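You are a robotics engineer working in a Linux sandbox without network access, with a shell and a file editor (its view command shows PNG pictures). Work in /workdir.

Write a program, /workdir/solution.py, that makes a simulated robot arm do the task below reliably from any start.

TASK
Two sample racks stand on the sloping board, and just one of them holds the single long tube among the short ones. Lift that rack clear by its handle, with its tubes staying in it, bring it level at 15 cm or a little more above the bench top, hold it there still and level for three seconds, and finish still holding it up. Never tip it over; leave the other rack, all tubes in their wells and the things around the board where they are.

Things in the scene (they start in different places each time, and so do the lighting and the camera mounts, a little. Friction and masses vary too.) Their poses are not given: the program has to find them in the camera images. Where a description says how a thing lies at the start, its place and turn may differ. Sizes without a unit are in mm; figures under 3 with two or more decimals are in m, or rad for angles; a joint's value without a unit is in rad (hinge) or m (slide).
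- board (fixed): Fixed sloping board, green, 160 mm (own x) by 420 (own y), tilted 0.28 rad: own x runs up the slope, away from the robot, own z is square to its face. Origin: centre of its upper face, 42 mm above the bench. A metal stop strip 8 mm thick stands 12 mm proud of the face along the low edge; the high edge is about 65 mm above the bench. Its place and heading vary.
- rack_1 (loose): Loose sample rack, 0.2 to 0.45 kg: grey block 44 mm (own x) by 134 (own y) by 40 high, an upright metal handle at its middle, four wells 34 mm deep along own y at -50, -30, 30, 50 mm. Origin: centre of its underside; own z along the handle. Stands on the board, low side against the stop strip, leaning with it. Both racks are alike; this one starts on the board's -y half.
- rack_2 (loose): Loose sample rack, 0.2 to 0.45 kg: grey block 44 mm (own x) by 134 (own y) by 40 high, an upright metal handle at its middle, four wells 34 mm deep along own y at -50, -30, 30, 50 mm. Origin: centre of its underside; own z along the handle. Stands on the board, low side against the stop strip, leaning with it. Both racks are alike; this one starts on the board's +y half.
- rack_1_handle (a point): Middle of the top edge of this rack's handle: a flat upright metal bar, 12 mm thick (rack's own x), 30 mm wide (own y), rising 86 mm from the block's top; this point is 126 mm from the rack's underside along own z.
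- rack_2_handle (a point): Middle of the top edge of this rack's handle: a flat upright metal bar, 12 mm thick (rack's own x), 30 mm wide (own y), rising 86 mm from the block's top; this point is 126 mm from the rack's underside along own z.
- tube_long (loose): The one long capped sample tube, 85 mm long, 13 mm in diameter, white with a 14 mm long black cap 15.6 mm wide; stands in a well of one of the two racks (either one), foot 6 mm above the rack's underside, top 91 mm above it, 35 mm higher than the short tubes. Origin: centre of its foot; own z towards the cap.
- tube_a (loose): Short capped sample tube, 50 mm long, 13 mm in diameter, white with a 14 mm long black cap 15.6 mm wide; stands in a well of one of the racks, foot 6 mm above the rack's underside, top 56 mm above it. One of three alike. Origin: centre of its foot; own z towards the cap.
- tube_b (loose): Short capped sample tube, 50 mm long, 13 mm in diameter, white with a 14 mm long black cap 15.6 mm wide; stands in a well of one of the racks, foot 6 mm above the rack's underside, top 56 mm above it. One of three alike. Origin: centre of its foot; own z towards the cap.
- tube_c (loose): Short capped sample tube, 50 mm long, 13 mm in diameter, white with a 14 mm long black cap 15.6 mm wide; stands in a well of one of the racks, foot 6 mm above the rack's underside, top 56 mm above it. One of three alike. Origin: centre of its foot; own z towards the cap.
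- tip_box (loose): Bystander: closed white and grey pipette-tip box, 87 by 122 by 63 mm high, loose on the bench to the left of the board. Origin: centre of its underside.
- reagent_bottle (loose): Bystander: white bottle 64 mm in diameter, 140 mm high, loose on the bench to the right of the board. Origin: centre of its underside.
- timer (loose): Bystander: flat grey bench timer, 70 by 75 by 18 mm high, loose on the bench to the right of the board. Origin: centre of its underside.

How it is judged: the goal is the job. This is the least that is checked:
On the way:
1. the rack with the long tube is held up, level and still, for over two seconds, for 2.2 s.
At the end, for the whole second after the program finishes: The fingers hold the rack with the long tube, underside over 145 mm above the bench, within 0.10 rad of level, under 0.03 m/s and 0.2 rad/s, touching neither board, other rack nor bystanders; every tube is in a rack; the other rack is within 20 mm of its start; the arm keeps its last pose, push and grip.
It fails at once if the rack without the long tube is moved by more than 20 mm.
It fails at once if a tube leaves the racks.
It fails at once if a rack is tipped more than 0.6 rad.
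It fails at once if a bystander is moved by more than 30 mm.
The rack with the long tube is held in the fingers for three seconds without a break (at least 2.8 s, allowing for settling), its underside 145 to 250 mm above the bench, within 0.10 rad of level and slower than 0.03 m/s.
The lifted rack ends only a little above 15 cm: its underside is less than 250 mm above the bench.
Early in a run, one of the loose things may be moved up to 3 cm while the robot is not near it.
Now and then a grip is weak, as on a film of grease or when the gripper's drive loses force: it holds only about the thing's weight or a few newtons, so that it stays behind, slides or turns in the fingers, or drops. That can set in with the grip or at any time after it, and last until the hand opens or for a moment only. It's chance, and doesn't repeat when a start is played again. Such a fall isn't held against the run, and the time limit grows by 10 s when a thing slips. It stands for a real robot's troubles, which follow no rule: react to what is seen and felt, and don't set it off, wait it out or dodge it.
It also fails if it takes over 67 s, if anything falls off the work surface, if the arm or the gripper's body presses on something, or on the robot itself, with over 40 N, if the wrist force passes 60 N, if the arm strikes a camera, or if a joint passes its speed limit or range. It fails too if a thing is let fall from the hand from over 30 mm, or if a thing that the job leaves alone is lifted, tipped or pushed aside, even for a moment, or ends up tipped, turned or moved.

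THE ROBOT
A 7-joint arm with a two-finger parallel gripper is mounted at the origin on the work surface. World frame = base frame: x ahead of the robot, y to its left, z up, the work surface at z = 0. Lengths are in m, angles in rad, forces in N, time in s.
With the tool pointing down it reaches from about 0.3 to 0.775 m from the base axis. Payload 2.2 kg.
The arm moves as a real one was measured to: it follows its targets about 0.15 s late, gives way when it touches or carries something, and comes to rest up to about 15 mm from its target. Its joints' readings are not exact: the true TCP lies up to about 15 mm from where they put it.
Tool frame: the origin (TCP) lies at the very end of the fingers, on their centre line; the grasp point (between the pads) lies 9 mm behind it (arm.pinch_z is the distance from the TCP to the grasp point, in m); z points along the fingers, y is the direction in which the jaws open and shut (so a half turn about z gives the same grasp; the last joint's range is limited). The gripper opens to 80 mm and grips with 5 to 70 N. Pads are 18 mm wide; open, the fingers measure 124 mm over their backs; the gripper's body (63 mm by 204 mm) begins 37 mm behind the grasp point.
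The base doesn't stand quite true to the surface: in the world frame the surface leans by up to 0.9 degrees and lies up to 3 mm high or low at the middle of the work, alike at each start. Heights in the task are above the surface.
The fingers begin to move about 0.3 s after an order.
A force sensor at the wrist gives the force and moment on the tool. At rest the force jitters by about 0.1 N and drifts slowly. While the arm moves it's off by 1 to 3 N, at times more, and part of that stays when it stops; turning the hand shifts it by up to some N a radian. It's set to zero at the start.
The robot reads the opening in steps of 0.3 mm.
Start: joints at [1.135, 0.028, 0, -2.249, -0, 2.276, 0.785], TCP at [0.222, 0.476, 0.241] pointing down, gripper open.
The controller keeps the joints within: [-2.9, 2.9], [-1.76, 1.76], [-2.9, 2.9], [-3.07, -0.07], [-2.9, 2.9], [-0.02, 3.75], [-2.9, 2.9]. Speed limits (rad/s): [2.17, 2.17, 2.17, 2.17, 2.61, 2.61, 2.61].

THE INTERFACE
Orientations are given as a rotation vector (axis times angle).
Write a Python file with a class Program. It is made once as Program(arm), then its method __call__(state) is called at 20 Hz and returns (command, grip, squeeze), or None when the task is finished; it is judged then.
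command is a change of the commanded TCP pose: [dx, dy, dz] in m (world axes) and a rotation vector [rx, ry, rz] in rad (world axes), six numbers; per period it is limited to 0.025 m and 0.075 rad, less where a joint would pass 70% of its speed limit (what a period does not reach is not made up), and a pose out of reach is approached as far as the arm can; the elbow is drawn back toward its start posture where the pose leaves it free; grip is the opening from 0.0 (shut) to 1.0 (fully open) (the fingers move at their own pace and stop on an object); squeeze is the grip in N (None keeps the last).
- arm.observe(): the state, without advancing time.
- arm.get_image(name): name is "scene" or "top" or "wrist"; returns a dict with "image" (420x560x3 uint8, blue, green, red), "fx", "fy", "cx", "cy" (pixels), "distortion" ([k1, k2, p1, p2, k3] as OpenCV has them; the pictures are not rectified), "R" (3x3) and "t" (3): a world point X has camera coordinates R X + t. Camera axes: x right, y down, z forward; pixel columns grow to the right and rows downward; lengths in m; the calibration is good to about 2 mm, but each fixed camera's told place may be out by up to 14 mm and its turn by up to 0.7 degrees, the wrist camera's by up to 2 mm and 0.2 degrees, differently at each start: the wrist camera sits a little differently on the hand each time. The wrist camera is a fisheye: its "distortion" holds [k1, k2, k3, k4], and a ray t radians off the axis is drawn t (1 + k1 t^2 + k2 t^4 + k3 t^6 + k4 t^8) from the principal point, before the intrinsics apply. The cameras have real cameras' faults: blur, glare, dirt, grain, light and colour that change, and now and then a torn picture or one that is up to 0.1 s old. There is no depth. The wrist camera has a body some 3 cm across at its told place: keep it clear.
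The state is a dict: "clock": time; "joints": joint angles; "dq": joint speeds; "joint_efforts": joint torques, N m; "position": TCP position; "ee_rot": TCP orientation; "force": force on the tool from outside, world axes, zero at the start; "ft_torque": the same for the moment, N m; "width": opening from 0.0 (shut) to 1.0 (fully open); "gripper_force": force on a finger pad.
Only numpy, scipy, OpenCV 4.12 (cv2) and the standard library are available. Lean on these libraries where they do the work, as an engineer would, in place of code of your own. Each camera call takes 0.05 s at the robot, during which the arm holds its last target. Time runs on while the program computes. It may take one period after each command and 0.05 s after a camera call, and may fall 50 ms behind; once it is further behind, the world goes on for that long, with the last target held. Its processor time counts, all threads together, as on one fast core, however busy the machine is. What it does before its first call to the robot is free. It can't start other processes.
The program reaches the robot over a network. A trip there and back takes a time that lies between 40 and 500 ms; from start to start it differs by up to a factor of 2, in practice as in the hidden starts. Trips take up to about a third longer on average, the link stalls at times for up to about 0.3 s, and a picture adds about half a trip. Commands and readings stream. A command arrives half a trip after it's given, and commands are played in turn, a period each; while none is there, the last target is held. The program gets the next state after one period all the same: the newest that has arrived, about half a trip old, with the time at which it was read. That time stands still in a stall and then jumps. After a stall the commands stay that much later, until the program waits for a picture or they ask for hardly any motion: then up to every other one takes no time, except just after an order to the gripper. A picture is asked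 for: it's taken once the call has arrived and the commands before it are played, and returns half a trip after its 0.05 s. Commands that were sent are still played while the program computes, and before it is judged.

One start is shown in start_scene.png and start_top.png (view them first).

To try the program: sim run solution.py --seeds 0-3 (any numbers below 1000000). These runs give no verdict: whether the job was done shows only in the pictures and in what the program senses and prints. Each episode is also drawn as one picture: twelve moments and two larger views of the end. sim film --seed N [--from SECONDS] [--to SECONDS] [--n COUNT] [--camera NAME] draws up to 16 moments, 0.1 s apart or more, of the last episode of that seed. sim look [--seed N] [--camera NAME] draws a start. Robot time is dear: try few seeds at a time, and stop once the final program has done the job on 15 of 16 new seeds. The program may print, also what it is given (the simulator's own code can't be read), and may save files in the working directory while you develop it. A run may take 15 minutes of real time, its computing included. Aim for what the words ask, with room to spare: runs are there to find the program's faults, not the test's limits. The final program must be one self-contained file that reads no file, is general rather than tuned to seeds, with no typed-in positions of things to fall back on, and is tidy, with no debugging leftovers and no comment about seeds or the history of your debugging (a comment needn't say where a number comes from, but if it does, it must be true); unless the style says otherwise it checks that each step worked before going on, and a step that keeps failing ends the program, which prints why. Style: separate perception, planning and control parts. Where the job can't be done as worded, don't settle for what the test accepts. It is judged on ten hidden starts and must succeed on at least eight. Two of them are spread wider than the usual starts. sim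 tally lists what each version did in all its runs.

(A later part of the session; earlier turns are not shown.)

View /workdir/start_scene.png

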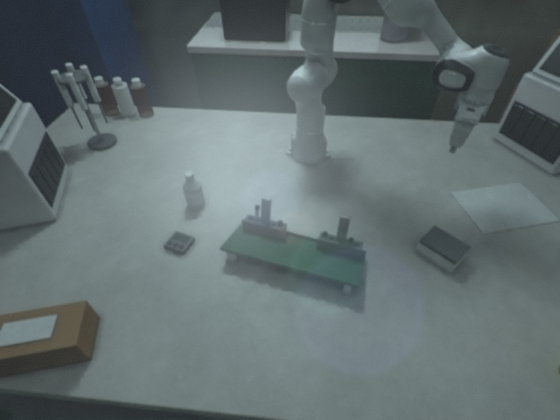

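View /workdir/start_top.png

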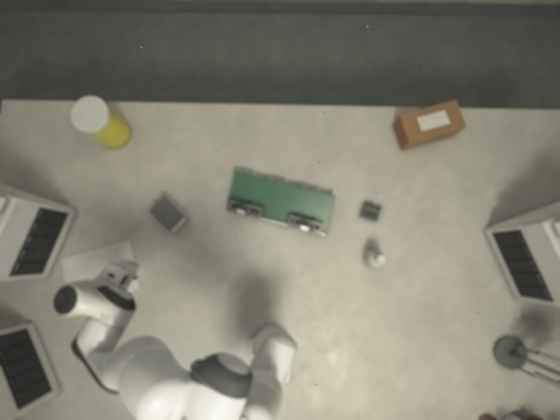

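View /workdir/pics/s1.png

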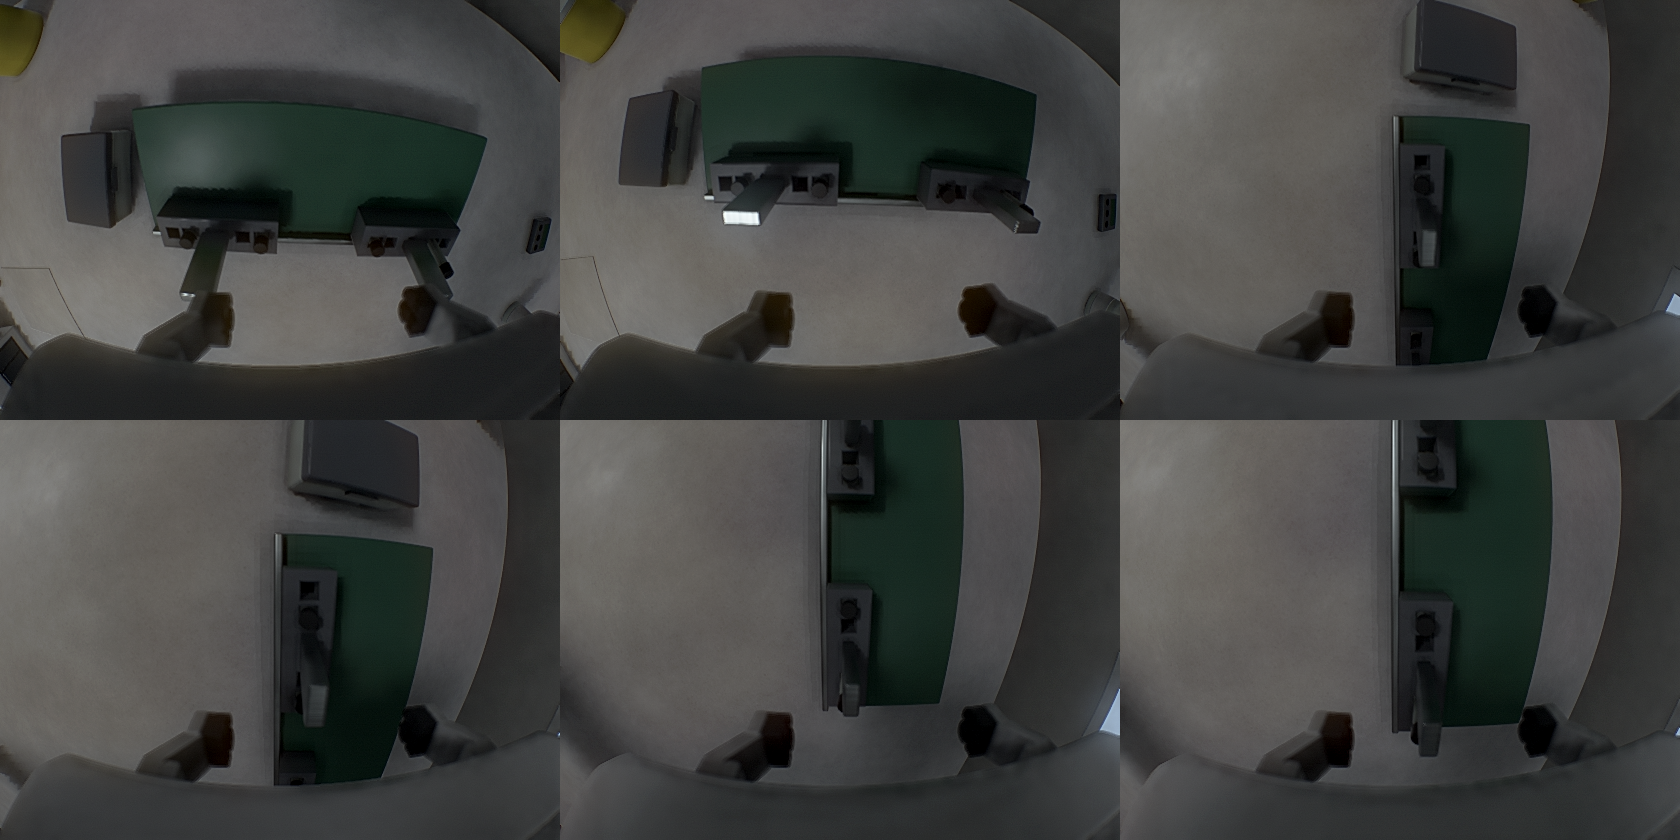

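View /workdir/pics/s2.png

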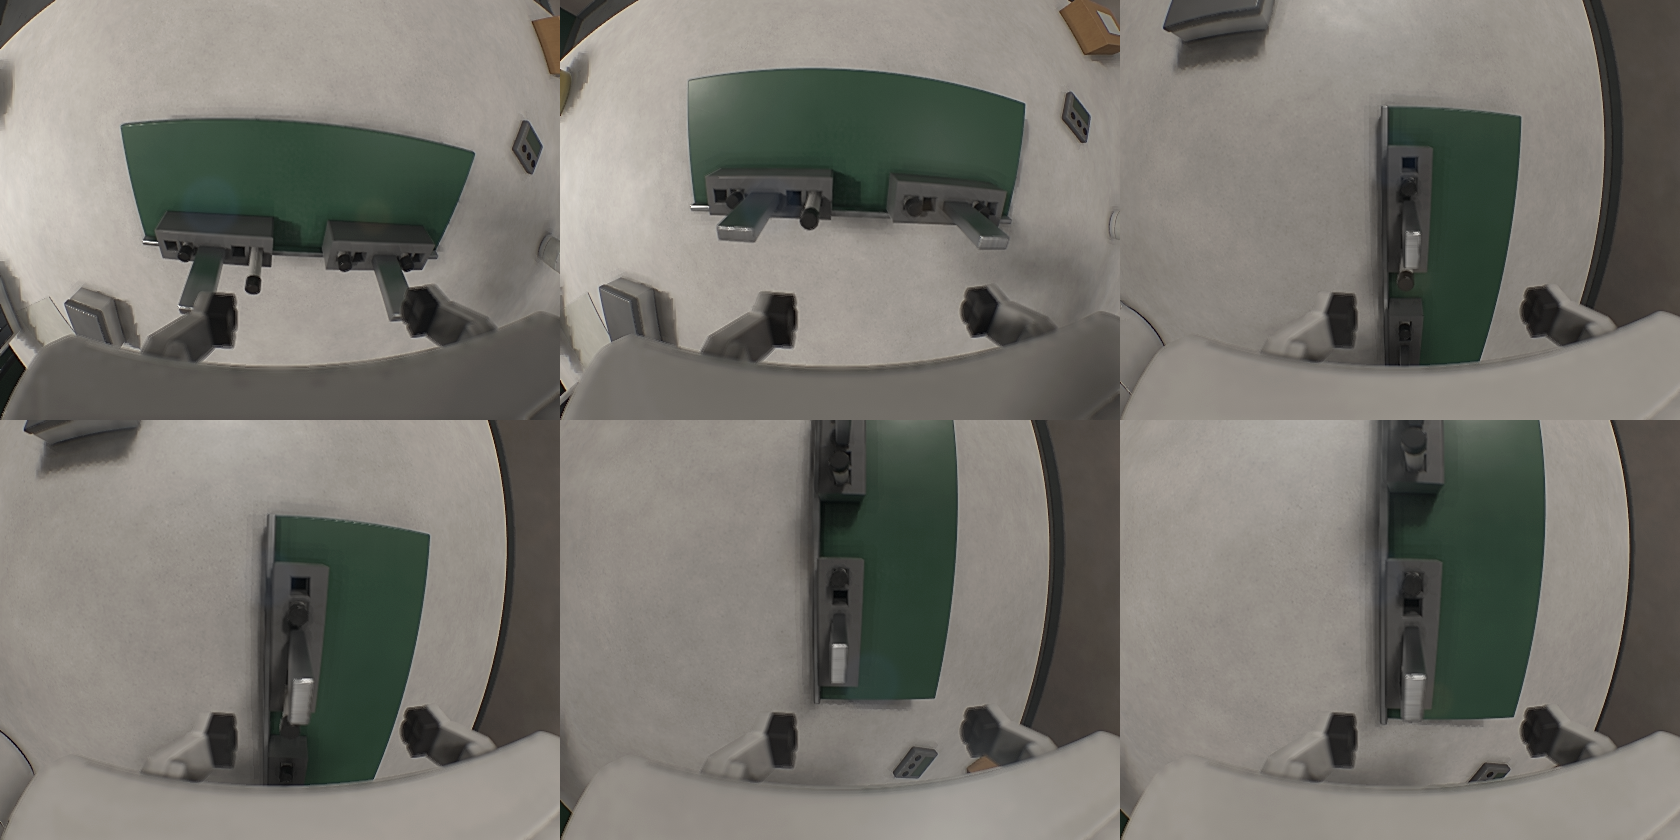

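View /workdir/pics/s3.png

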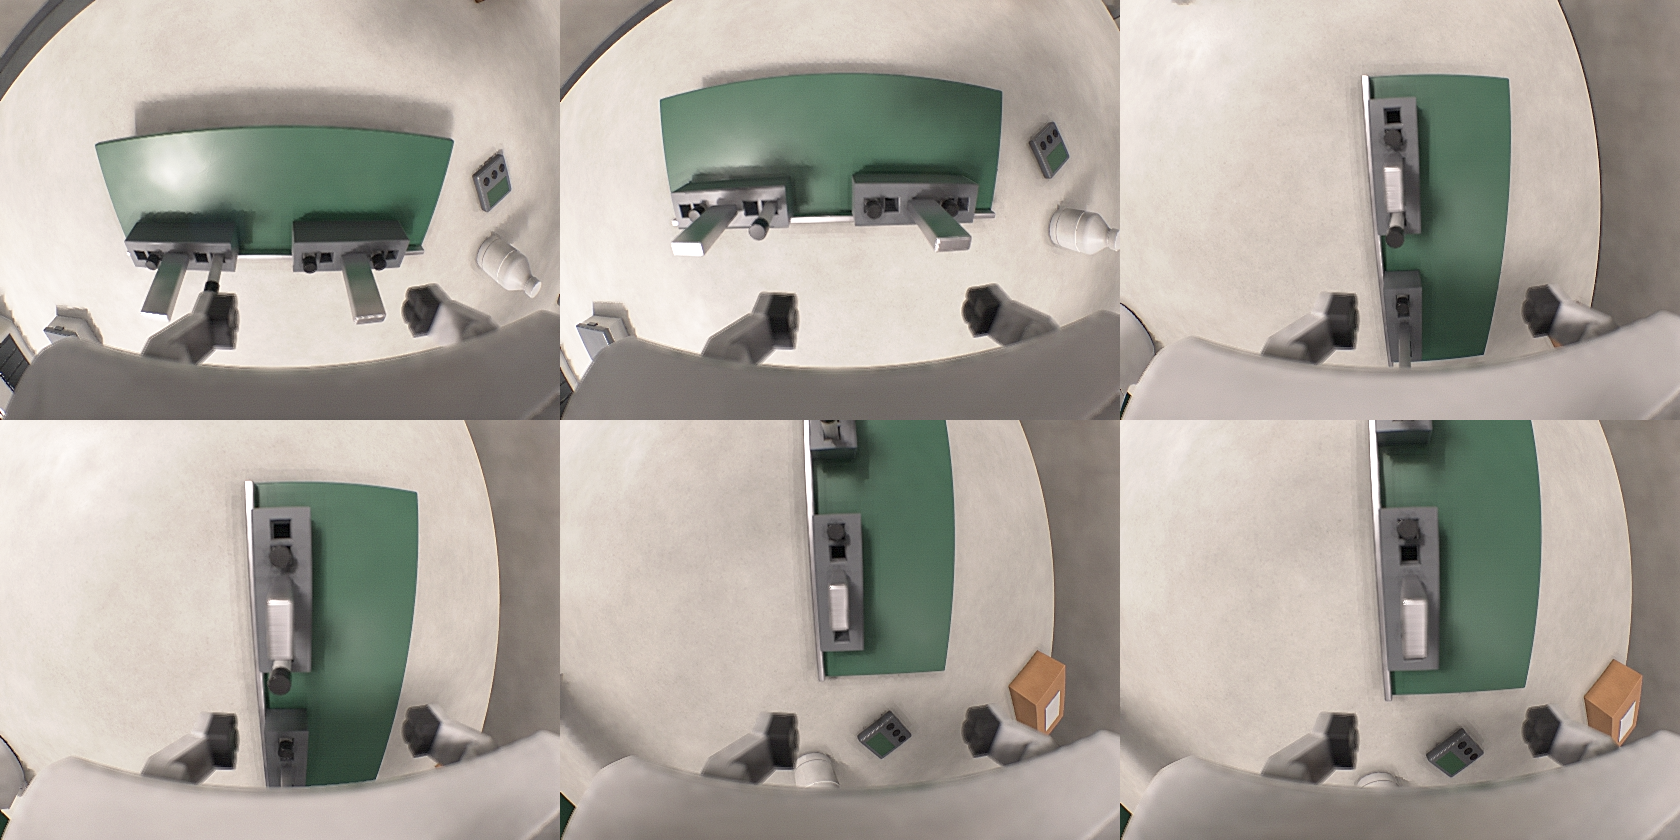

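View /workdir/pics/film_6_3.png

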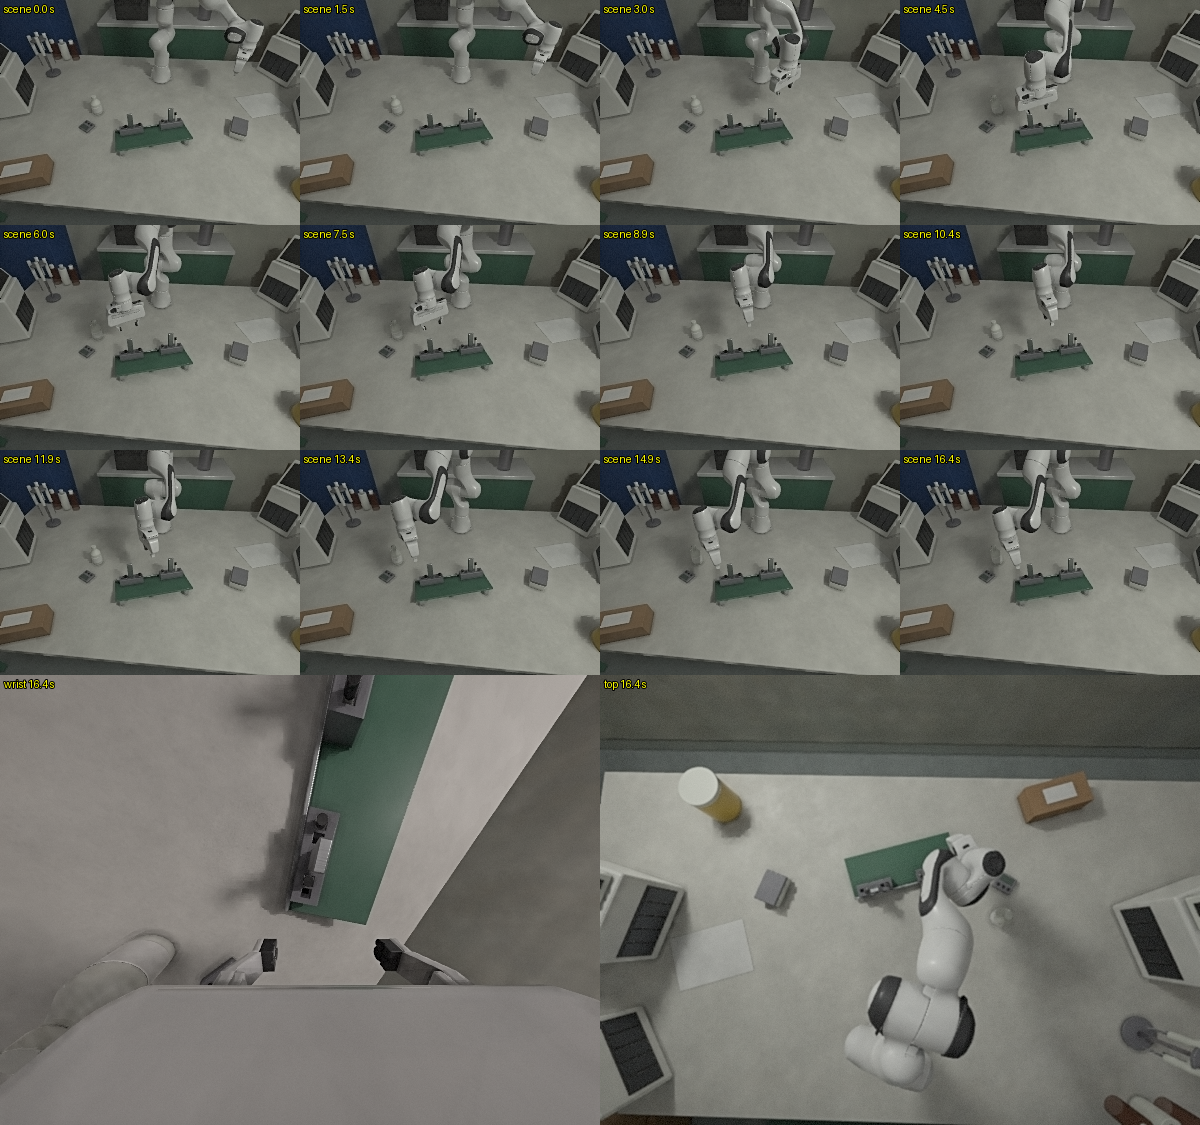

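```bash
cd /workdir; cat > dev/perc.py <<'E'
import itertools

import cv2
import numpy as np
from scipy.ndimage import map_coordinates
from scipy.optimize import least_squares
from scipy.spatial.transform import Rotation

# ------------------------------------------------------------------ geometry
SLOPE = 0.28
BOARD_HEIGHT = 0.042
BOARD_HALF = (0.080, 0.210)
RACK_SEAT_X = -0.050
WELLS_Y = (-0.05, -0.03, 0.03, 0.05)
WELL_HALF = 0.007
BLOCK_TOP = 0.040
HANDLE_TOP = 0.126
BLOCK = np.array([[-0.022, -0.067, 0.0], [0.022, 0.067, BLOCK_TOP]])
HANDLE = np.array([[-0.006, -0.015, BLOCK_TOP], [0.006, 0.015, HANDLE_TOP]])
STROKE = 0.080


def pose(position=(0, 0, 0), rotvec=(0, 0, 0)):
    T = np.eye(4)
    T[:3, :3] = Rotation.from_rotvec(rotvec).as_matrix()
    T[:3, 3] = position
    return T

inv = np.linalg.inv

def apply(T, points):
    return np.asarray(points) @ T[:3, :3].T + T[:3, 3]

def rotvec_of(T):
    return Rotation.from_matrix(T[:3, :3]).as_rotvec()

def heading_of(T):
    return np.arctan2(-T[0, 1], T[1, 1])

def board_pose(x, y, heading):
    return pose((x, y, BOARD_HEIGHT), (0, 0, heading)) @ pose(rotvec=(0, -SLOPE, 0))

def tool_pose(state):
    return pose(state["position"], state["ee_rot"])

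def hidden_by(box, eye, points):
    """Which points the axis-aligned box hides from the eye (all in the box's frame)."""
    rays = points - eye
    rays = np.where(np.abs(rays) < 1e-9, 1e-9, rays)
    near, far = (box[0] - eye) / rays, (box[1] - eye) / rays
    enter = np.minimum(near, far).max(axis=1)
    leave = np.maximum(near, far).min(axis=1)
    return (enter < np.minimum(leave, 1.0) - 0.003) & (leave > 0)

class Outline:
    def __init__(self, segments, solids, spacing):
        points, tangents = [], []
        for a, b in np.asarray(segments, float):
            length = np.linalg.norm(b - a)
            count = max(2, round(length / spacing))
            points += [a + (b - a) * (k + 0.5) / count for k in range(count)]
            tangents += [(b - a) / length] * count
        self.points, self.tangents, self.solids = np.array(points), np.array(tangents), solids

def loop(half_x, half_y, z, y=0.0):
    corners = [(half_x * i, y + half_y * j, z) for i, j in ((1, 1), (1, -1), (-1, -1), (-1, 1))]
    return list(zip(corners, corners[1:] + corners[:1]))

def box_edges(box):
    corners = np.array(list(itertools.product(*box.T)))
    return [(a, b) for a, b in itertools.combinations(corners, 2) if np.count_nonzero(a - b) == 1]

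RACK = Outline(box_edges(BLOCK) + box_edges(HANDLE) + [e for y in WELLS_Y for e in loop(WELL_HALF, WELL_HALF, BLOCK_TOP, y)], [BLOCK, HANDLE], 0.004)
BOARD = Outline([((0.08,-0.21,0),(0.08,0.21,0)), ((0.08,-0.21,0),(-0.07,-0.21,0)), ((0.08,0.21,0),(-0.07,0.21,0))], [], 0.008)

class View:
    def __init__(self, shot, state=None):
        self.image = shot["image"]
        self.K = np.array([[shot["fx"], 0, shot["cx"]], [0, shot["fy"], shot["cy"]], [0, 0, 1]])
        self.distortion = np.asarray(shot["distortion"], float)
        self.from_world = np.eye(4)
        self.from_world[:3, :3], self.from_world[:3, 3] = shot["R"], shot["t"]
        self.eye = inv(self.from_world)[:3, 3]
        self.state = state
        smooth = cv2.GaussianBlur(self.image.astype(np.float32), (0, 0), 0.9)
        blue, green, red = cv2.split(np.log(smooth + 0.08 * np.median(smooth) + 2))
        self.light = (blue + green + red) / 3
        self.green = np.minimum(green - red - np.median(green - red), green - blue - np.median(green - blue))
        self.colour = green - (red + blue) / 2

    def project(self, points):
        local = apply(self.from_world, points.reshape(-1, 3))
        local[:, 2] = np.maximum(local[:, 2], 1e-3)
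        if len(self.distortion) == 4:
            pixels = cv2.fisheye.distortPoints((local[:, :2] / local[:, 2:])[None], self.K, self.distortion)
        else:
            pixels = cv2.projectPoints(local, np.zeros(3), np.zeros(3), self.K, self.distortion)[0]
        return pixels.reshape(points.shape[:-1] + (2,))

    def sample(self, layer, pixels):
        return map_coordinates(layer, [pixels[..., 1], pixels[..., 0]], order=1, mode="nearest")

    def sees(self, points):
        pixels = self.project(points)
        clear = np.all((pixels > 3) & (pixels < np.array(self.image.shape[1::-1]) - 4), axis=1)
        if self.state is not None:
            to_tool = inv(tool_pose(self.state))
            eye, local = apply(to_tool, self.eye), apply(to_tool, points)
            gap = self.state["width"] * STROKE / 2
            for box in ([[-0.034, -0.105, -0.12], [0.034, 0.105, -0.044]],
                        [[-0.012, gap - 0.001, -0.05], [0.012, gap + 0.016, 0.002]],
                        [[-0.012, -gap - 0.016, -0.05], [0.012, -gap + 0.001, 0.002]],
                        [[-0.013, gap, -0.05], [0.013, gap + 0.027, -0.018]],
                        [[-0.013, -gap - 0.027, -0.05], [0.013, -gap, -0.018]]):
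                clear &= ~hidden_by(np.array(box), eye, local)
        return clear

    def edges(self, outline, T):
        keep = self.sees(apply(T, outline.points))
        for box in outline.solids:
            keep &= ~hidden_by(box, apply(inv(T), self.eye), outline.points)
        points = outline.points[keep]
        pixels = self.project(apply(T, points))
        along = self.project(apply(T, points + 0.001 * outline.tangents[keep])) - pixels
        normals = along[:, ::-1] * (1, -1) / np.linalg.norm(along, axis=1, keepdims=True)
        return points, pixels, normals

    def contrast(self, pixels, normals):
        ahead, behind = pixels + normals, pixels - normals
        light = self.sample(self.light, ahead) - self.sample(self.light, behind)
        colour = self.sample(self.colour, ahead) - self.sample(self.colour, behind)
        return np.hypot(light, 1.5 * colour)

def match_board(view, plane, half_size, turns, cell=0.005):
    xs, ys = (np.arange(-h, h + cell / 2, cell) for h in half_size)
    grid = np.stack(np.broadcast_arrays(xs[None, :], ys[:, None], 0.0), axis=-1)
    flat = np.clip(view.sample(view.green, view.project(apply(plane, grid))), 0, 0.15).astype(np.float32)
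    reach = np.arange(-0.26, 0.26 + cell / 2, cell)
    best = (-np.inf,)
    for turn in turns:
        x = np.cos(turn) * reach[None, :] + np.sin(turn) * reach[:, None]
        y = np.cos(turn) * reach[:, None] - np.sin(turn) * reach[None, :]
        face = (np.abs(y) < BOARD_HALF[1]) & (x < BOARD_HALF[0]) & (x > -0.025)
        rim = (np.abs(y) < BOARD_HALF[1] + 0.025) & (x < BOARD_HALF[0] + 0.025) & (x > -0.11)
        rim &= (np.abs(y) > BOARD_HALF[1]) | (np.abs(x) > BOARD_HALF[0])
        kernel = (face / face.sum() - rim / rim.sum()).astype(np.float32)
        _, score, _, (i, j) = cv2.minMaxLoc(cv2.filter2D(flat, -1, kernel, borderType=cv2.BORDER_CONSTANT))
        best = max(best, (score, xs[i], ys[j], turn))
    score, x, y, turn = best
    x, y, _ = apply(plane, (x, y, 0))
    return board_pose(x, y, heading_of(plane) + turn), score / 0.15

def fit_outline(view, outline, start, sigma, windows):
    sigma = np.asarray(sigma, float)
    shift = np.zeros(6)
    def moved(s):
        return start @ pose(s[:3] * sigma[:3], s[3:] * sigma[3:])
    for window in windows:
        points, pixels, normals = view.edges(outline, moved(shift))
        offsets = np.arange(-window - 1, window + 1.01, 0.5)
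        profile = view.contrast(pixels[:, None] + offsets[:, None] * normals[:, None], normals[:, None])
        inner = profile[:, 1:-1]
        peaks = np.where((inner >= profile[:, :-2]) & (inner > profile[:, 2:]), inner / (inner + 0.1), 0)
        choice = np.argmax(peaks * np.exp(-0.5 * (offsets[1:-1] / window) ** 2), axis=1)
        weight = peaks[np.arange(len(points)), choice]
        targets = pixels + offsets[1:-1][choice, None] * normals
        def misses(s):
            return np.sum((view.project(apply(moved(s), points)) - targets) * normals, axis=1)
        def residuals(s):
            scale = max(1.0, window / 3)
            return np.r_[weight * np.arctan(misses(s) / scale / 1.5) * 1.5, s]
        shift = least_squares(residuals, shift, max_nfev=6, diff_step=None).x
    support = np.mean((np.abs(misses(shift)) < 1.5) & (weight > 0.3))
    return moved(shift), support

def best_placements(view, outline, candidates, count=1):
    scores=[]
    points, _, normals = view.edges(outline, candidates[len(candidates)//2])
    for T in candidates:
        p,px,n=view.edges(outline,T)
        c=view.contrast(px,n)
        scores.append(np.sum(c/(c+0.1))/(len(c)+20))
    return np.array(scores)
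E
cat > dev/t1.py <<'E'
import sys,pickle,glob,time; sys.path.insert(0,'dev')
from perc import *
np.set_printoptions(precision=4,suppress=True)
def draw(img,v,o,T,c,S=2):
    for p in v.edges(o,T)[1]: cv2.circle(img,tuple(np.round((p+0.5)*S-0.5).astype(int)),1,c,-1)
def big(v): return cv2.resize(np.clip(v.image*(130/np.median(v.image)),0,255).astype(np.uint8),None,fx=2,fy=2,interpolation=cv2.INTER_CUBIC)
for k,f in enumerate(sorted(glob.glob('data/p1_*'))):
    shots=pickle.load(open(f,'rb'))[0]
    t=time.time(); v=View(shots[0][1]); B,s=match_board(v,pose((0.55,0,BOARD_HEIGHT)),(0.4,0.6),np.arange(-0.9,0.91,0.05),0.008)
    print(k,'top',B[:3,3],heading_of(B),s,time.time()-t)
    ims=[]
    for n,im,st in shots[2:4]:
        t=time.time(); v=View(im,st)
        B,s=match_board(v,B,(0.2,0.32),np.arange(-0.2,0.21,0.02),0.004); print('  m',B[:3,3],heading_of(B),s,time.time()-t)
        B,s=fit_outline(v,BOARD,B,[.01,.01,.01,.01,.01,.05],[10,6,3,2]); print('  f',B[:3,3],heading_of(B),s,time.time()-t)
        img=big(v); draw(img,v,BOARD,B,(0,0,255))
        R=[]
        for sg in (1,-1):
            c=[B@pose((x,sg*y,0)) for y in np.arange(0.05,0.19,0.002) for x in (-0.053,-0.05,-0.047)]
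            sc=best_placements(v,RACK,c); T=c[np.argmax(sc)]
            T,s=fit_outline(v,RACK,T,[.004,.004,.003,.01,.01,.02],[4,3,2,2]); R.append(T)
            print('    r',sc.max(),np.median(sc),(inv(B)@T)[:3,3],rotvec_of(inv(B)@T),T[:3,3],s,time.time()-t); draw(img,v,RACK,T,(0,255,255))
        ims.append(img)
    for i in (5,7):
        v=View(*shots[i][1:]); T0=R[(i-5)//2]
        c=[T0@pose((x,y,0)) for y in np.arange(-0.012,0.0121,0.002) for x in np.arange(-0.012,0.0121,0.002)]
        sc=best_placements(v,RACK,c); T=c[np.argmax(sc)]
        T,s=fit_outline(v,RACK,T,[.004,.004,.005,.02,.02,.02],[5,3,2,2])
        print('    close',(inv(T0)@T)[:3,3],rotvec_of(inv(T0)@T),s); img=big(v); draw(img,v,RACK,T,(0,255,255)); ims.append(img)
    cv2.imwrite(f'pics/o{k}.png',np.vstack([np.hstack([i[60:720] for i in ims[:2]]),np.hstack([i[60:720] for i in ims[2:]])]))
E
python3 dev/t1.py
```

```text
0 top [ 0.63  -0.032  0.042] 0.30000000000000104 0.6602810323238373 0.08070921897888184
  m [ 0.6202 -0.0392  0.042 ] 0.26000000000000095 0.9016251564025879 0.06118941307067871
  f [ 0.6194 -0.0327  0.0503] 0.26327410880285673 0.9555555555555556 0.08684372901916504
    r 0.64154404 0.29796052 [-0.0543  0.1252 -0.0004] [-0.0114  0.012  -0.004 ] [0.5366 0.0746 0.0348] 0.8943894389438944 0.2696707248687744
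    r 0.45582575 0.23837785 [-0.0535 -0.1096  0.0048] [-0.0146  0.0042  0.0019] [ 0.597  -0.1522  0.04  ] 0.8848920863309353 0.4333765506744385
  m [ 0.6194 -0.0327  0.042 ] 0.26327410880285657 0.8273610472679138 0.057300567626953125
  f [ 0.6186 -0.029   0.0485] 0.26974763000010443 0.9666666666666667 0.07278704643249512
    r 0.6254324 0.37500826 [-0.0533  0.1239  0.0005] [-0.0029 -0.0014 -0.0046] [0.5361 0.0767 0.0339] 0.8442906574394463 0.2474358081817627
    r 0.49768552 0.31881687 [-0.0535 -0.1115  0.0039] [-0.0101 -0.0079 -0.0041] [ 0.5977 -0.1506  0.0376] 0.7482014388489209 0.4064066410064697
    close [0.0032 0.0011 0.0023] [-0.0122 -0.0198  0.0114] 0.8525179856115108
    close [0.0026 0.0007 0.0015] [-0.0028 -0.005   0.0016] 0.8967136150234741
1 top [0.654 0.144 0.042] 0.10000000000000085 0.6496371825536092 0.06404995918273926
  m [0.6622 0.1006 0.042 ] 0.10000000000000073 0.7308882474899292 0.052854299545288086
  f [0.6614 0.098  0.0413] 0.11346064704059705 0.8 0.07007360458374023
    r 0.5302563 0.32604694 [-0.0459  0.1266  0.0006] [ 0.0038  0.0011 -0.0005] [0.6032 0.2188 0.0285] 0.6156716417910447 0.23221755027770996
    r 0.4941953 0.354469 [-0.0481 -0.0955 -0.0033] [ 0.0059 -0.0055 -0.0056] [ 0.6273 -0.0021  0.0249] 0.5698924731182796 0.400393009185791
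  m [0.6639 0.1104 0.042 ] 0.11346064704059694 0.9057722489039104 0.05284452438354492
  f [0.6581 0.1141 0.0513] 0.11773561748054027 0.9555555555555556 0.06922101974487305
    r 0.5636526 0.3717147 [-0.0539  0.1125  0.0015] [-0.0117 -0.0113  0.0053] [0.5931 0.2196 0.0374] 0.8461538461538461 0.23575520515441895
    r 0.5747387 0.37524414 [-0.0544 -0.1147 -0.0002] [-0.0076 -0.0082  0.0023] [ 0.6198 -0.006   0.0359] 0.9283276450511946 0.3927490711212158
    close [0.0013 0.0001 0.0025] [ 0.0015 -0.0057 -0.0031] 0.8445378151260504
    close [0.0021 0.0001 0.0041] [-0.0153  0.0149  0.0001] 0.8820754716981132
2 top [0.598 0.04  0.042] -0.14999999999999933 0.8188386261463165 0.07808589935302734
  m [0.5792 0.0186 0.042 ] -0.1699999999999994 0.815739134947459 0.05842733383178711
  f [0.5791 0.0237 0.0503] -0.16888823515520796 1.0 0.07702207565307617
    r 0.5732467 0.22551078 [-0.0559  0.1012 -0.0009] [ 0.0077  0.0023 -0.0075] [0.5435 0.1324 0.0333] 0.9214876033057852 0.25458621978759766
    r 0.5083848 0.23667178 [-0.0548 -0.0974  0.0014] [-0.0034  0.0039 -0.0026] [ 0.5106 -0.0634  0.0363] 0.9195402298850575 0.42687082290649414
  m [0.5798 0.0277 0.042 ] -0.16888823515520807 0.7796282569567363 0.05586099624633789
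  f [0.5792 0.0272 0.0489] -0.16689466438953843 1.0 0.07293558120727539
    r 0.49459657 0.2663344 [-0.0541  0.099   0.0012] [ 0.0005 -0.004   0.0024] [0.5441 0.1335 0.0345] 0.8637873754152824 0.24227190017700195
    r 0.4920066 0.2616177 [-0.0538 -0.0985  0.0011] [-0.0012 -0.0084 -0.0031] [ 0.5117 -0.0613  0.0345] 0.8855218855218855 0.3999464511871338
    close [0.0032 0.001  0.0024] [-0.008   0.0021 -0.0036] 0.717741935483871
    close [0.0055 0.001  0.0005] [-0.0082 -0.0144  0.0032] 0.8578199052132701
3 top [ 0.622 -0.104  0.042] -0.39999999999999963 0.42773450414339703 0.07121157646179199
  m [ 0.593  -0.1134  0.042 ] -0.35999999999999976 0.5087672670682272 0.05922365188598633
  f [ 0.5961 -0.104   0.0509] -0.34115280859247166 0.9777777777777777 0.07772183418273926
    r 0.59165406 0.29821754 [-0.053   0.1143 -0.0003] [-0.0042  0.0036 -0.0054] [0.5865 0.0207 0.0354] 0.8296296296296296 0.2459404468536377
    r 0.55849415 0.25567365 [-0.0545 -0.0881  0.0012] [-0.0081  0.0064 -0.0085] [ 0.517  -0.1695  0.0366] 0.9044117647058824 0.4137725830078125
  m [ 0.5974 -0.1003  0.042 ] -0.36115280859247173 0.5988367895285289 0.055446624755859375
  f [ 0.5987 -0.0998  0.05  ] -0.35221598680901994 1.0 0.07065653800964355
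    r 0.466249 0.29777503 [-0.0545  0.1109  0.0017] [ 0.0065 -0.0108  0.0039] [0.5873 0.0224 0.036 ] 0.8825503355704698 0.23322343826293945
    r 0.5498226 0.27446645 [-0.0533 -0.091   0.0011] [ 0.0027 -0.0086  0.0021] [ 0.5189 -0.1675  0.0363] 0.8963210702341137 0.4008519649505615
    close [0.0043 0.0008 0.0024] [-0.001  -0.0114 -0.0025] 0.8
    close [0.0047 0.0005 0.0008] [ 0.0005 -0.0129  0.0027] 0.8864864864864865
```

View /workdir/pics/o1.png

View /workdir/pics/o2.png

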